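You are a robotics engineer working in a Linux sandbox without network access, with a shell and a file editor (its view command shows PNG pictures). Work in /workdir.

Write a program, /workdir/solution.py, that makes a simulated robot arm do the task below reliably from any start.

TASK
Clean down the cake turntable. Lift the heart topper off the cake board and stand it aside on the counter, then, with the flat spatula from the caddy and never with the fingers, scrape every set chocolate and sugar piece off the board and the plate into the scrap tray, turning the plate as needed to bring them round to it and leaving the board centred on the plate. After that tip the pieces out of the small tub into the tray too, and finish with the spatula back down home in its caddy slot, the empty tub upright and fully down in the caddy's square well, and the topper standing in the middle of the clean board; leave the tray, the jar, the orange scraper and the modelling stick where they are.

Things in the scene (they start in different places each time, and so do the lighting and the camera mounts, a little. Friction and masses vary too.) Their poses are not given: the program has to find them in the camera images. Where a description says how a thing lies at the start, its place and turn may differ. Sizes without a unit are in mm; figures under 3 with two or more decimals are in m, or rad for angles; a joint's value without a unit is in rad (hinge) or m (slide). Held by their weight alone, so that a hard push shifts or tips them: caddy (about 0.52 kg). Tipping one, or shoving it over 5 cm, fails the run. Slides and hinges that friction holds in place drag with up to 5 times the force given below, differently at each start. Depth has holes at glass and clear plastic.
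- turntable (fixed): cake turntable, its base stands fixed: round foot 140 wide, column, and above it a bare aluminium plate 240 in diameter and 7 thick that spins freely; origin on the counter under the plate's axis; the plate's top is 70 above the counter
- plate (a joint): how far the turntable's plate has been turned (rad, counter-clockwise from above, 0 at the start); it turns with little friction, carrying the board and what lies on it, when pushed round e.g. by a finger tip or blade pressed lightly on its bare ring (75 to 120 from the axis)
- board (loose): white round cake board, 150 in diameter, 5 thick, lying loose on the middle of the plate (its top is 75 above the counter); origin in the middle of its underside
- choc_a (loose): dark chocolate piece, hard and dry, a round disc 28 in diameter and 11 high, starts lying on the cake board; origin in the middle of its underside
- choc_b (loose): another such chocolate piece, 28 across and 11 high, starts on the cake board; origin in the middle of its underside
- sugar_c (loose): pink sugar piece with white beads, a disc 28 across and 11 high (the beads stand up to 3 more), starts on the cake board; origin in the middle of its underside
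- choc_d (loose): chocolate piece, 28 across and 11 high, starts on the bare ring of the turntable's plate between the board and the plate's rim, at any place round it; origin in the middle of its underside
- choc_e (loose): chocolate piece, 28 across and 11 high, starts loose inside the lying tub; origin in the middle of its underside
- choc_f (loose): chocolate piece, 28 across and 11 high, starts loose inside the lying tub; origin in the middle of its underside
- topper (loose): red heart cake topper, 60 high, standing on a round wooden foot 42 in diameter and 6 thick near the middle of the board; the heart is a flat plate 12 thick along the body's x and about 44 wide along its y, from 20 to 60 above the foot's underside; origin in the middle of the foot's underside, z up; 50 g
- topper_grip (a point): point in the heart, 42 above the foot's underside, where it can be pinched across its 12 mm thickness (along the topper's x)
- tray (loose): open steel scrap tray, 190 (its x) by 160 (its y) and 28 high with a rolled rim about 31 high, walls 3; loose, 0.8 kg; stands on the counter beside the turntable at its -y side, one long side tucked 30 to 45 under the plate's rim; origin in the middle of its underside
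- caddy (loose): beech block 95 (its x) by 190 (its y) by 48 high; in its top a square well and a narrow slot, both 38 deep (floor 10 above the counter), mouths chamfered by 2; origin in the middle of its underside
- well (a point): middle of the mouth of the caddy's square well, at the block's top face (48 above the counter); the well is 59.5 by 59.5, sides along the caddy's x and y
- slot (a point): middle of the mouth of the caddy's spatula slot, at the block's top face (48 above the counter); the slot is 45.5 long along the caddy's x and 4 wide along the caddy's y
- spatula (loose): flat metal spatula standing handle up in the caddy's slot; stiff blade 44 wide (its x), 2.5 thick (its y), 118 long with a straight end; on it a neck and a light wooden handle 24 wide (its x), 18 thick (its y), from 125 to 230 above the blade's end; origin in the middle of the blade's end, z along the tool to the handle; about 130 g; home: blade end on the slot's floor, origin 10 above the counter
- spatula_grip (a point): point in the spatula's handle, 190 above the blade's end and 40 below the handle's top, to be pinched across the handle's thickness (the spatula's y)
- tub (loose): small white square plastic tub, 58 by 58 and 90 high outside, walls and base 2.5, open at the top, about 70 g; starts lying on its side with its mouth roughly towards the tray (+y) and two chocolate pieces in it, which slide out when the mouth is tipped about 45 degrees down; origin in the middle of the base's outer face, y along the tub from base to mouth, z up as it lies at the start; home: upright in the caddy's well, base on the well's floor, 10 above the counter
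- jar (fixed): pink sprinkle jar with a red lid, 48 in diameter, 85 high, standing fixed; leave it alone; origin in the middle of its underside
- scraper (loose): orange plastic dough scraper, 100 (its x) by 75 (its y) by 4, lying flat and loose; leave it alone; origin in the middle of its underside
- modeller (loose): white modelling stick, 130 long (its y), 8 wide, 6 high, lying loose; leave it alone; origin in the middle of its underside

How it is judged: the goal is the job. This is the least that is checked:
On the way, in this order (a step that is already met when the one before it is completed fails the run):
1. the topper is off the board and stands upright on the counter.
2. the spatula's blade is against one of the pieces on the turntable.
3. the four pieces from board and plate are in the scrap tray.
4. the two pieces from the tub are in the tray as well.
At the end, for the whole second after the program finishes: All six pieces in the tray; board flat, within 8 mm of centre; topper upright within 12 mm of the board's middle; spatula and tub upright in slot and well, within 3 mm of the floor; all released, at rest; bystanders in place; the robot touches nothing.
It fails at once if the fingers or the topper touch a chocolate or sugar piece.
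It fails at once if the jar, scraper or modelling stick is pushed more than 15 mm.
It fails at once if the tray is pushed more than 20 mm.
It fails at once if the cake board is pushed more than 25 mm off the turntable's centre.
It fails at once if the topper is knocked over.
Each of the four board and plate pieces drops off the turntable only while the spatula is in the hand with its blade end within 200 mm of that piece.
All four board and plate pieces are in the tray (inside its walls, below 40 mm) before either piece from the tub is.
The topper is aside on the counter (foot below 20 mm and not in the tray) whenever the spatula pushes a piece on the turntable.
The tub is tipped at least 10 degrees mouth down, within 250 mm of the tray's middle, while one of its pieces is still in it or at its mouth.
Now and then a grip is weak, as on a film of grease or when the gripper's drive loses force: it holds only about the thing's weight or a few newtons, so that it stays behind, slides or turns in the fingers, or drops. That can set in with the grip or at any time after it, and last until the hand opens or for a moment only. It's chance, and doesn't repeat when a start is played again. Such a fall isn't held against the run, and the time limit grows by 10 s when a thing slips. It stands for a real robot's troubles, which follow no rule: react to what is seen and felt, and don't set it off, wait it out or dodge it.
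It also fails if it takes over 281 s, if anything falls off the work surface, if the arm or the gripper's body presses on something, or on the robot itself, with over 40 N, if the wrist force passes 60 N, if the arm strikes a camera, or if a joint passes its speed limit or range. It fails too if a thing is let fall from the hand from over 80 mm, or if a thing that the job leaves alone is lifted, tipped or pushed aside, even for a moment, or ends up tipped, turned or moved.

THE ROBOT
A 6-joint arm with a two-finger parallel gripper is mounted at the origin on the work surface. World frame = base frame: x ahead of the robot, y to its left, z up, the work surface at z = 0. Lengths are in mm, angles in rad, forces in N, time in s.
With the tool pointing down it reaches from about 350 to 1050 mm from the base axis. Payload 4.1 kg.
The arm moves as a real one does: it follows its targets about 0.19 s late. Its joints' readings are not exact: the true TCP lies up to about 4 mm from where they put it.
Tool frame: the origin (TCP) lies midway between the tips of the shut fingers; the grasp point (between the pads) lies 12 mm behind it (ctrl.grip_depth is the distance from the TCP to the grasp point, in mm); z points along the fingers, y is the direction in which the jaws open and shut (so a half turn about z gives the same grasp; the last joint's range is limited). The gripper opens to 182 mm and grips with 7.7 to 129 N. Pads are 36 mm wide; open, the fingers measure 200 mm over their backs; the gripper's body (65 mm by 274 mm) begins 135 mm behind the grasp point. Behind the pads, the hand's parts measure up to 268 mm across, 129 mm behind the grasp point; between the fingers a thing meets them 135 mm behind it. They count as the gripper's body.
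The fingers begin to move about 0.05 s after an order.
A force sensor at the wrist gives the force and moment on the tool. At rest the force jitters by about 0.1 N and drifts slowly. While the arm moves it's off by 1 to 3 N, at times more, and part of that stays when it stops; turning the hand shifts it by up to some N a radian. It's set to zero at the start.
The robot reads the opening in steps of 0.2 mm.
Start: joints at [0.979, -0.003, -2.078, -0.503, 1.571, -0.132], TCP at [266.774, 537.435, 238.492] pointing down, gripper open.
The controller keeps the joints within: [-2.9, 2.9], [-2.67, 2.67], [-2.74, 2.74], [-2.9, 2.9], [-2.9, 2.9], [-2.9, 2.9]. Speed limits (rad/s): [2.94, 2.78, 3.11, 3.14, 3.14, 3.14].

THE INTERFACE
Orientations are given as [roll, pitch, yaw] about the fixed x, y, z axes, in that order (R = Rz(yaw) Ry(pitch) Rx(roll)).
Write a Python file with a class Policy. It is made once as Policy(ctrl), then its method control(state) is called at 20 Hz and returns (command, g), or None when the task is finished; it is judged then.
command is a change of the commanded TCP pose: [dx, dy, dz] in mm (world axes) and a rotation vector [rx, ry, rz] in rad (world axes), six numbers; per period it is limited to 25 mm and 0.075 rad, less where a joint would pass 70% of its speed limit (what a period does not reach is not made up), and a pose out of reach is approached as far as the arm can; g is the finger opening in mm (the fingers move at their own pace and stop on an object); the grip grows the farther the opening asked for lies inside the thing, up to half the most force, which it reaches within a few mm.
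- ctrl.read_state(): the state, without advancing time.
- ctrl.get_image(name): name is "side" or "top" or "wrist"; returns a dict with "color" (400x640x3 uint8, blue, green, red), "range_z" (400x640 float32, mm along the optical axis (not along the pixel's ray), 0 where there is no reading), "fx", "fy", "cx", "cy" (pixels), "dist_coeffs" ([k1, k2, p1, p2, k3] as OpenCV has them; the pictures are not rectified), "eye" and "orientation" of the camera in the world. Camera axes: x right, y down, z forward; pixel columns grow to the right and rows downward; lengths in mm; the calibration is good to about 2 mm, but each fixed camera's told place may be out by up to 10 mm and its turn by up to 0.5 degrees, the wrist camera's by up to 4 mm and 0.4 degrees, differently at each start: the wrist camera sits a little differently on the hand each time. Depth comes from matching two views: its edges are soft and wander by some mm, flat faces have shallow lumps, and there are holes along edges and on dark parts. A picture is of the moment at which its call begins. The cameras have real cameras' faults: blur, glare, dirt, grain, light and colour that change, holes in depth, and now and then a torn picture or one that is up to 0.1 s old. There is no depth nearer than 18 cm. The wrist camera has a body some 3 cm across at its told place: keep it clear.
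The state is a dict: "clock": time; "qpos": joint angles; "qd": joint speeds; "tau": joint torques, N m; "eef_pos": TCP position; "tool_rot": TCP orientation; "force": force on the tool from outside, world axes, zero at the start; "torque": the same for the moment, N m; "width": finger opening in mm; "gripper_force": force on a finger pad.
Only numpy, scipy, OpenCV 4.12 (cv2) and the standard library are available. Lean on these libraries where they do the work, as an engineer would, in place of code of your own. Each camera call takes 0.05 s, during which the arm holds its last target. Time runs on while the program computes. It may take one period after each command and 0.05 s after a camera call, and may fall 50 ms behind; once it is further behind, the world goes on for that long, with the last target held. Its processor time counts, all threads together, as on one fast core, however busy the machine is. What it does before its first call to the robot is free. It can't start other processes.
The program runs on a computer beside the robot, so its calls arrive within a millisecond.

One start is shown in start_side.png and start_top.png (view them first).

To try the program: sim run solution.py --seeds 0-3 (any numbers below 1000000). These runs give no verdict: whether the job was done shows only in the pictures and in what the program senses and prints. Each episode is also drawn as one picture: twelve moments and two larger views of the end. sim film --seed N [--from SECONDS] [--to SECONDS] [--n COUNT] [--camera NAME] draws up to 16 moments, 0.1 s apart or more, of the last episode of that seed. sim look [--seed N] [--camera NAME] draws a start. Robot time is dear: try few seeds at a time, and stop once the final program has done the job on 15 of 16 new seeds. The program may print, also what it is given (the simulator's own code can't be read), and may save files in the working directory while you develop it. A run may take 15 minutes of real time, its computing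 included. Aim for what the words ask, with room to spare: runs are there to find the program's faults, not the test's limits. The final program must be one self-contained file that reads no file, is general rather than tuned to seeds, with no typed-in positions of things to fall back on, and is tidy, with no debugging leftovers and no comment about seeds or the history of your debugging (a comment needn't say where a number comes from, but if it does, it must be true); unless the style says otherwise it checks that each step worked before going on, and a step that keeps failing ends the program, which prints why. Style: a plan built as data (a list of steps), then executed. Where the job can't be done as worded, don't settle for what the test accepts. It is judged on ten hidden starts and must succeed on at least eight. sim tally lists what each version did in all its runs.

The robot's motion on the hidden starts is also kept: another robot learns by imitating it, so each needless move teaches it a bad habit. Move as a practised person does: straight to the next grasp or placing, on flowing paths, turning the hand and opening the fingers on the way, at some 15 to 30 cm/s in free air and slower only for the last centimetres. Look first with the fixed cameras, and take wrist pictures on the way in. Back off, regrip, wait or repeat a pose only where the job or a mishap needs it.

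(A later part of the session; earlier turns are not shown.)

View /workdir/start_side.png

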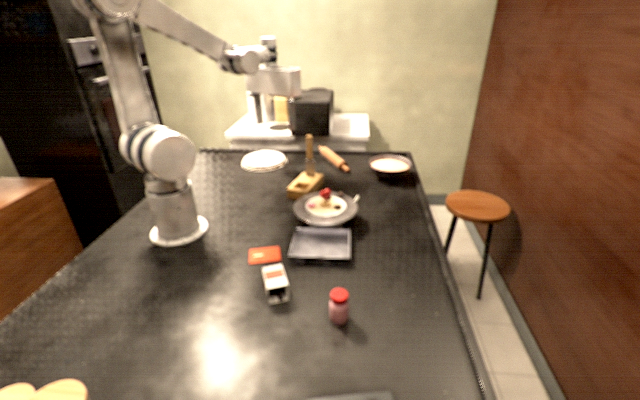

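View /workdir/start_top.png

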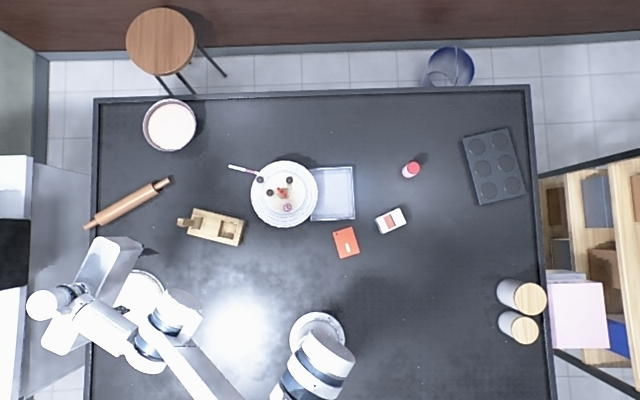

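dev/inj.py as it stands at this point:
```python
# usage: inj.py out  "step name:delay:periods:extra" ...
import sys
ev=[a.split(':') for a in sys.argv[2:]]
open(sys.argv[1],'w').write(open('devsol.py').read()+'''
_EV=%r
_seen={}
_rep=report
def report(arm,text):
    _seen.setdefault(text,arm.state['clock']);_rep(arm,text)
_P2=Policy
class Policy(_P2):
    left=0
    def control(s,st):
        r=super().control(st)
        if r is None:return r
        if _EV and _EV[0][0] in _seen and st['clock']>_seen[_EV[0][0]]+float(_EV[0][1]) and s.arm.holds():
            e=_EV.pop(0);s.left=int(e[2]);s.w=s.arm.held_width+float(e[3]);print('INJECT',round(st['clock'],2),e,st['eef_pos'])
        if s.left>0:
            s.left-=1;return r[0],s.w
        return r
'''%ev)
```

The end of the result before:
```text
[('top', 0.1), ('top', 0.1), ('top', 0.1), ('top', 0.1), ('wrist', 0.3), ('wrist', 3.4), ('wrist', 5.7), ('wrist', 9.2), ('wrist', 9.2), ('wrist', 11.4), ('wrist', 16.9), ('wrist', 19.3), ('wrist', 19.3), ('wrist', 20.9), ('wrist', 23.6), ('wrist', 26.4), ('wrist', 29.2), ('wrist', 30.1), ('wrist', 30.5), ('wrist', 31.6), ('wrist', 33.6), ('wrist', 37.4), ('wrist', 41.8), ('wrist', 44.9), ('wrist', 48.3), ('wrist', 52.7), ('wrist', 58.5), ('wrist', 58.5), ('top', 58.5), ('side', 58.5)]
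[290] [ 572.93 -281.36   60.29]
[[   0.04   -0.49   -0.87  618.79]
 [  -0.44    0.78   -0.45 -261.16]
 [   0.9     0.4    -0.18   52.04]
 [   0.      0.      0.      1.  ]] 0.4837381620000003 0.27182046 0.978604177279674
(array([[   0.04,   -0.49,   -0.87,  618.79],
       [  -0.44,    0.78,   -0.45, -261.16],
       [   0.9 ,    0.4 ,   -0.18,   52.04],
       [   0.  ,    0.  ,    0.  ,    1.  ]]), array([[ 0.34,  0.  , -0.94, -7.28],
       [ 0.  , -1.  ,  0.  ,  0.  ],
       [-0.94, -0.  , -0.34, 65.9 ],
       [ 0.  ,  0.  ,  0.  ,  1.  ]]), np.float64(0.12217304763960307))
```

```bash
cd /workdir/dev; python inj.py i1.py "tip the tub into the tray:0.5:12:8"
cat >> i1.py <<'EOF'
_ct=Job.check_tub;_n=[0]
def ct(s):
    yield from _ct(s)
    _n[0]+=1
    if _n[0]==1:
        s.poured=False;raise Failed('TEST re-pour')
PLAN[12]=PLAN[12]._replace(action=ct)
EOF
python inj.py i2.py "seat the tub in the well:1.2:12:8"
cat >> i2.py <<'EOF'
_cb=Job.centre_board
def cb(s):
    sc=s.scene;arm=s.arm
    o=heading(0.5);yaw=s.handy_yaw(sc.axis,bearing(o)+np.pi/2,s.spatula_yaw)
    a,b=(s.blade(sc.axis+r*o,s.plate_height+2.2,yaw) for r in (BOARD_R+10,BOARD_R-10))
    yield from arm.follow([*s.hop(a),Leg(b,20)],force_limit=15)
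    yield from arm.settle()
    yield from arm.follow([Leg(shifted(b,np.r_[8*o,25]),100)])
    yield from s.see(s.measure_pieces)
    print('TEST board',sc.board-sc.axis)
    yield from _cb(s)
    print('TEST board',sc.board-sc.axis)
PLAN[7]=PLAN[7]._replace(action=cb)
EOF
cp devsol.py i3.py; cat >> i3.py <<'EOF'
_st=Job.seat_tub;_n=[0]
def st(s):
    _n[0]+=1
    if _n[0]==1:
        yield from s.set_tub_down();raise Failed('TEST set down')
    yield from _st(s)
PLAN[11]=PLAN[11]._replace(action=st)
EOF
cd ..; (sim run dev/i1.py --seeds 11 > dev/o1.txt 2>&1 &  sim run dev/i2.py --seeds 10 > dev/o2.txt 2>&1 & sim run dev/i3.py --seeds 0 > dev/o3.txt 2>&1; wait); tail -n 200 dev/o1.txt dev/o2.txt dev/o3.txt | grep -v handle
```

```text
==> dev/o1.txt <==
seed 11: ran (93.83 s, 0.18 s of it while the program computed)
  peaks (forces smoothed over 0.04 s; joint_speed as a share of its limit): {'wrist_N': 25.3, 'joint_speed': 0.54}
  printed:
       0.0 s  look round
       0.3 s  lift the topper off the board
    board at start [-1.61  3.14]
       5.3 s  stand the topper aside
       8.9 s  take the spatula
    slot middle [ 0.12 -0.19]
      13.9 s  bring the spatula to the plate
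      15.7 s  turn the plate
      15.7 s  scrape the pieces into the tray
    pieces [[-45.0, -14.0], [66.0, -72.0], [-13.0, 50.0], [48.0, 15.0]] 31.5 [-2.14  1.27]
    pieces [[-14.0, 52.0], [-44.0, -11.0], [48.0, 17.0]] 0.0 [-1.29  3.27]
    pieces [[-11.0, 52.0], [-43.0, -10.0]] -42.0 [-0.77  1.58]
    pieces [[-13.0, 52.0]] -10.5 [-1.87  2.76]
      30.4 s  centre the board
      30.4 s  put the spatula home
    caddy moved [ 0.01 -0.2   0.12]
      37.0 s  take the tub
    lean [25.  0.]
    tub [ 489.24 -401.86] 0.9610142630744849 0.29301074
      43.4 s  tip the tub into the tray
    pour [ 692.83 -174.74   96.01   -2.     -1.26    0.74] [[ 0.02  1.14 -0.79  1.    0.56  2.85]] 0 65.86537349364674
    INJECT 43.91 ['tip the tub into the tray', '0.5', '12', '8'] [ 470.94 -393.22   75.07]
      44.0 s  could not tip the tub into the tray: the grip has gone weak
      44.7 s  could not tip the tub into the tray: the fingers have lost hold
      46.7 s  take the tub
    lean [25.  0.]
    tub [ 485.27 -394.72] 0.9608355091383812 0.28609625
      50.8 s  tip the tub into the tray
    pour [ 692.83 -174.74   95.9    -2.     -1.26    0.74] [[ 0.02  1.14 -0.79  1.    0.56  2.85]] 0 65.86537349364674
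      56.0 s  seat the tub in the well
    in hand 0.9118978338182994 0.0 [-0.    0.    1.    1.5  -0.36  0.06]
    caddy [-2.8  -0.56  0.01]
      62.8 s  look into the tub
    in tub 338 [-0.55  0.23  0.72  1.27  1.9 ]
      65.0 s  could not look into the tub: TEST re-pour
      65.0 s  take the tub
    lean [25.  0.]
      68.6 s  tip the tub into the tray
    pour [ 692.83 -174.74   97.6    -2.     -1.26    0.74] [[ 0.02  1.14 -0.79  1.    0.56  2.85]] 0 65.86537349364676
      74.8 s  seat the tub in the well
    in hand 0.9095607235142119 0.0 [ 0.    0.    1.    0.42 -0.11  0.76]
    caddy [-2.48  0.42  0.01]
      81.5 s  look into the tub
    in tub 333 [-0.6   0.22  0.72  1.28  2.19]
      83.8 s  fetch the topper
      87.5 s  stand the topper on the board
    slide 0.5623202357772179
      91.3 s  withdraw
      92.4 s  board 1.2 mm off the plate's centre, topper 1.4 mm off the board's
      92.4 s  done
    LOG 223834_7344
seed 11 drawn, picture: /workdir/pics/film_28_11.png
1 run

==> dev/o2.txt <==
seed 10: ran (76.15 s, 0.55 s of it while the program computed)
  peaks (forces smoothed over 0.04 s; joint_speed as a share of its limit): {'wrist_N': 27.16, 'joint_speed': 0.5}
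  printed:
       0.0 s  look round
       0.4 s  lift the topper off the board
    board at start [0.42 1.41]
       5.3 s  the grip has gone weak; gripping again
       6.4 s  stand the topper aside
      10.4 s  take the spatula
    slot middle [ 0.42 -1.11]
      15.3 s  bring the spatula to the plate
      17.1 s  turn the plate
    touch 0.9693637372415651 112.37456711237907
      23.7 s  scrape the pieces into the tray
    pieces [[1.0, -93.0], [-44.0, -3.0], [4.0, 57.0], [19.0, -42.0]] 0.0 [0.36 3.38]
    pieces [[19.0, -42.0], [-44.0, -3.0], [3.0, 57.0]] 31.5 [0.63 3.58]
    pieces [[-44.0, -2.0], [4.0, 56.0]] -42.0 [0.93 3.34]
    pieces [[3.0, 56.0]] -10.5 [1.01 2.66]
      37.2 s  centre the board
    TEST board [-12.26  -8.22]
    TEST board [2.81 2.93]
      44.9 s  put the spatula home
    caddy moved [-0.24 -0.34  0.23]
      49.1 s  it has met the caddy's rim; trying beside it -0.5813174286008405 [ 0.  -1.1]
      52.6 s  take the tub
    lean [20. -7.]
    tub [ 419.99 -309.97] 0.9618604651162791 0.2543641
    tub [ 425.66 -305.06] 0.9709040526498095 0.2876344
      61.0 s  tip the tub into the tray
    pour [ 679.08 -163.76   82.49    1.22    1.28   -0.47] [[-0.78  0.77 -1.55  0.36  2.67 -2.71]] 0 52.867223961254396
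      65.7 s  seat the tub in the well
    INJECT 66.96 ['seat the tub in the well', '1.2', '12', '8'] [581.9   25.93 181.99]
      67.1 s  could not seat the tub in the well: the grip has gone weak
      67.2 s  take the tub
      67.2 s  tip the tub into the tray
      67.2 s  seat the tub in the well
      67.7 s  could not seat the tub in the well: the fingers have lost hold
      70.0 s  could not seat the tub in the well: the tub is not clearly seen
      72.2 s  could not seat the tub in the well: the tub is not clearly seen
      74.4 s  take the tub
      74.4 s  could not take the tub: the tub is out of the arm's reach
      74.4 s  take the tub
      74.4 s  could not take the tub: the tub is out of the arm's reach
      74.4 s  take the tub
      74.4 s  could not take the tub: the tub is out of the arm's reach
      74.4 s  take the tub
      74.4 s  could not take the tub: the tub is out of the arm's reach
      74.4 s  take the tub
      74.4 s  could not take the tub: the tub is out of the arm's reach
      74.4 s  giving up
    LOG 223834_7348
seed 10 drawn, picture: /workdir/pics/film_29_10.png
1 run

==> dev/o3.txt <==
seed 0: ran (108.03 s, 0.23 s of it while the program computed)
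  peaks (forces smoothed over 0.04 s; joint_speed as a share of its limit): {'wrist_N': 26.42, 'joint_speed': 0.54}
  printed:
       0.0 s  look round
       0.4 s  lift the topper off the board
    board at start [1.63 0.66]
       5.3 s  stand the topper aside
       8.8 s  take the spatula
    slot middle [ 0.63 -0.35]
      13.7 s  bring the spatula to the plate
      15.6 s  turn the plate
    touch 0.45905959480910496 144.15976166611821
      22.0 s  scrape the pieces into the tray
    pieces [[11.0, -98.0], [-23.0, -36.0], [-40.0, 19.0], [38.0, -37.0]] 0.0 [-1.23  1.15]
    pieces [[-24.0, -35.0], [-42.0, 20.0], [37.0, -36.0]] 31.5 [-1.18  1.34]
    pieces [[-24.0, -34.0], [-41.0, 19.0]] -31.5 [-0.41  1.06]
    pieces [[-41.0, 18.0]] -42.0 [-0.34  0.26]
      35.3 s  centre the board
      35.3 s  put the spatula home
    caddy moved [-0.31 -0.09  0.35]
      39.7 s  it has met the caddy's rim; trying beside it -0.03963577021769993 [ 0.  -1.1]
      41.2 s  it has met the caddy's rim; trying beside it -0.828774293066374 [0.  1.1]
      42.8 s  it has met the caddy's rim; trying beside it 0.13515443147170458 [-1.6  0. ]
      44.3 s  it has met the caddy's rim; trying beside it 0.08790094794724723 [ 1.8 -0.4]
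      45.8 s  it has met the caddy's rim; trying beside it -0.4708738042837979 [ 0.  -2.2]
      47.3 s  it has met the caddy's rim; trying beside it 0.023117091523772615 [0.  2.2]
      49.2 s  it has met the caddy's rim; trying beside it 0.19322542824906463 [-1.6 -1.2]
      51.3 s  it has met the caddy's rim; trying beside it -0.7701732422553391 [-1.6  1.2]
      53.3 s  could not put the spatula home: it does not go into the caddy
      53.3 s  take the spatula
      53.3 s  bring the spatula to the plate
      53.3 s  turn the plate
      53.3 s  scrape the pieces into the tray
      53.3 s  centre the board
      53.3 s  put the spatula home
    caddy moved [-0.92 -0.4   0.77]
      56.2 s  it has met the caddy's rim; trying beside it 0.044303044517221224 [ 0.  -1.1]
      58.0 s  it has met the caddy's rim; trying beside it 0.06420124039991038 [0.  1.1]
      59.6 s  it has met the caddy's rim; trying beside it 0.10773456853465291 [-1.6  0. ]
      61.2 s  it has met the caddy's rim; trying beside it 0.12479118954234991 [ 1.8 -0.4]
      63.2 s  it has met the caddy's rim; trying beside it -0.08137267289396277 [ 0.  -2.2]
      66.7 s  take the tub
    lean [20.  0.]
    tub [ 582.87 -362.28] 0.9659758738014228 0.030241935
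      73.0 s  tip the tub into the tray
    pour [ 623.71 -215.64   90.23   -1.92   -1.28    0.47] [[-0.01  0.74 -1.6   0.24  0.4   2.61]] None 60.113920911309265
      76.9 s  seat the tub in the well
      80.4 s  could not seat the tub in the well: TEST set down
      80.4 s  take the tub
    lean [25.  0.]
    tub [800.   89.7] 0.9679446888749215 0.08262712
      84.1 s  tip the tub into the tray
      84.1 s  seat the tub in the well
      85.5 s  could not seat the tub in the well: the grip has gone weak
    in hand 0.9249506254114549 0.0 [-0.1   0.    1.    8.12 -0.12  1.8 ]
      86.6 s  take the tub
      86.6 s  tip the tub into the tray
      86.6 s  seat the tub in the well
    in hand 0.904838450409902 0.0 [ 0.01 -0.    1.   -0.62 -0.23  0.51]
    caddy [-1.24  0.02  0.  ]
      95.8 s  look into the tub
    in tub 337 [-0.48  0.29  0.82  1.38  2.22]
      98.1 s  fetch the topper
     101.8 s  stand the topper on the board
    slide 0
     105.4 s  withdraw
     106.5 s  board 0.3 mm off the plate's centre, topper 0.4 mm off the board's
     106.5 s  done
    LOG 223835_7351
seed 0 drawn, picture: /workdir/pics/film_30_0.png
1 run
```

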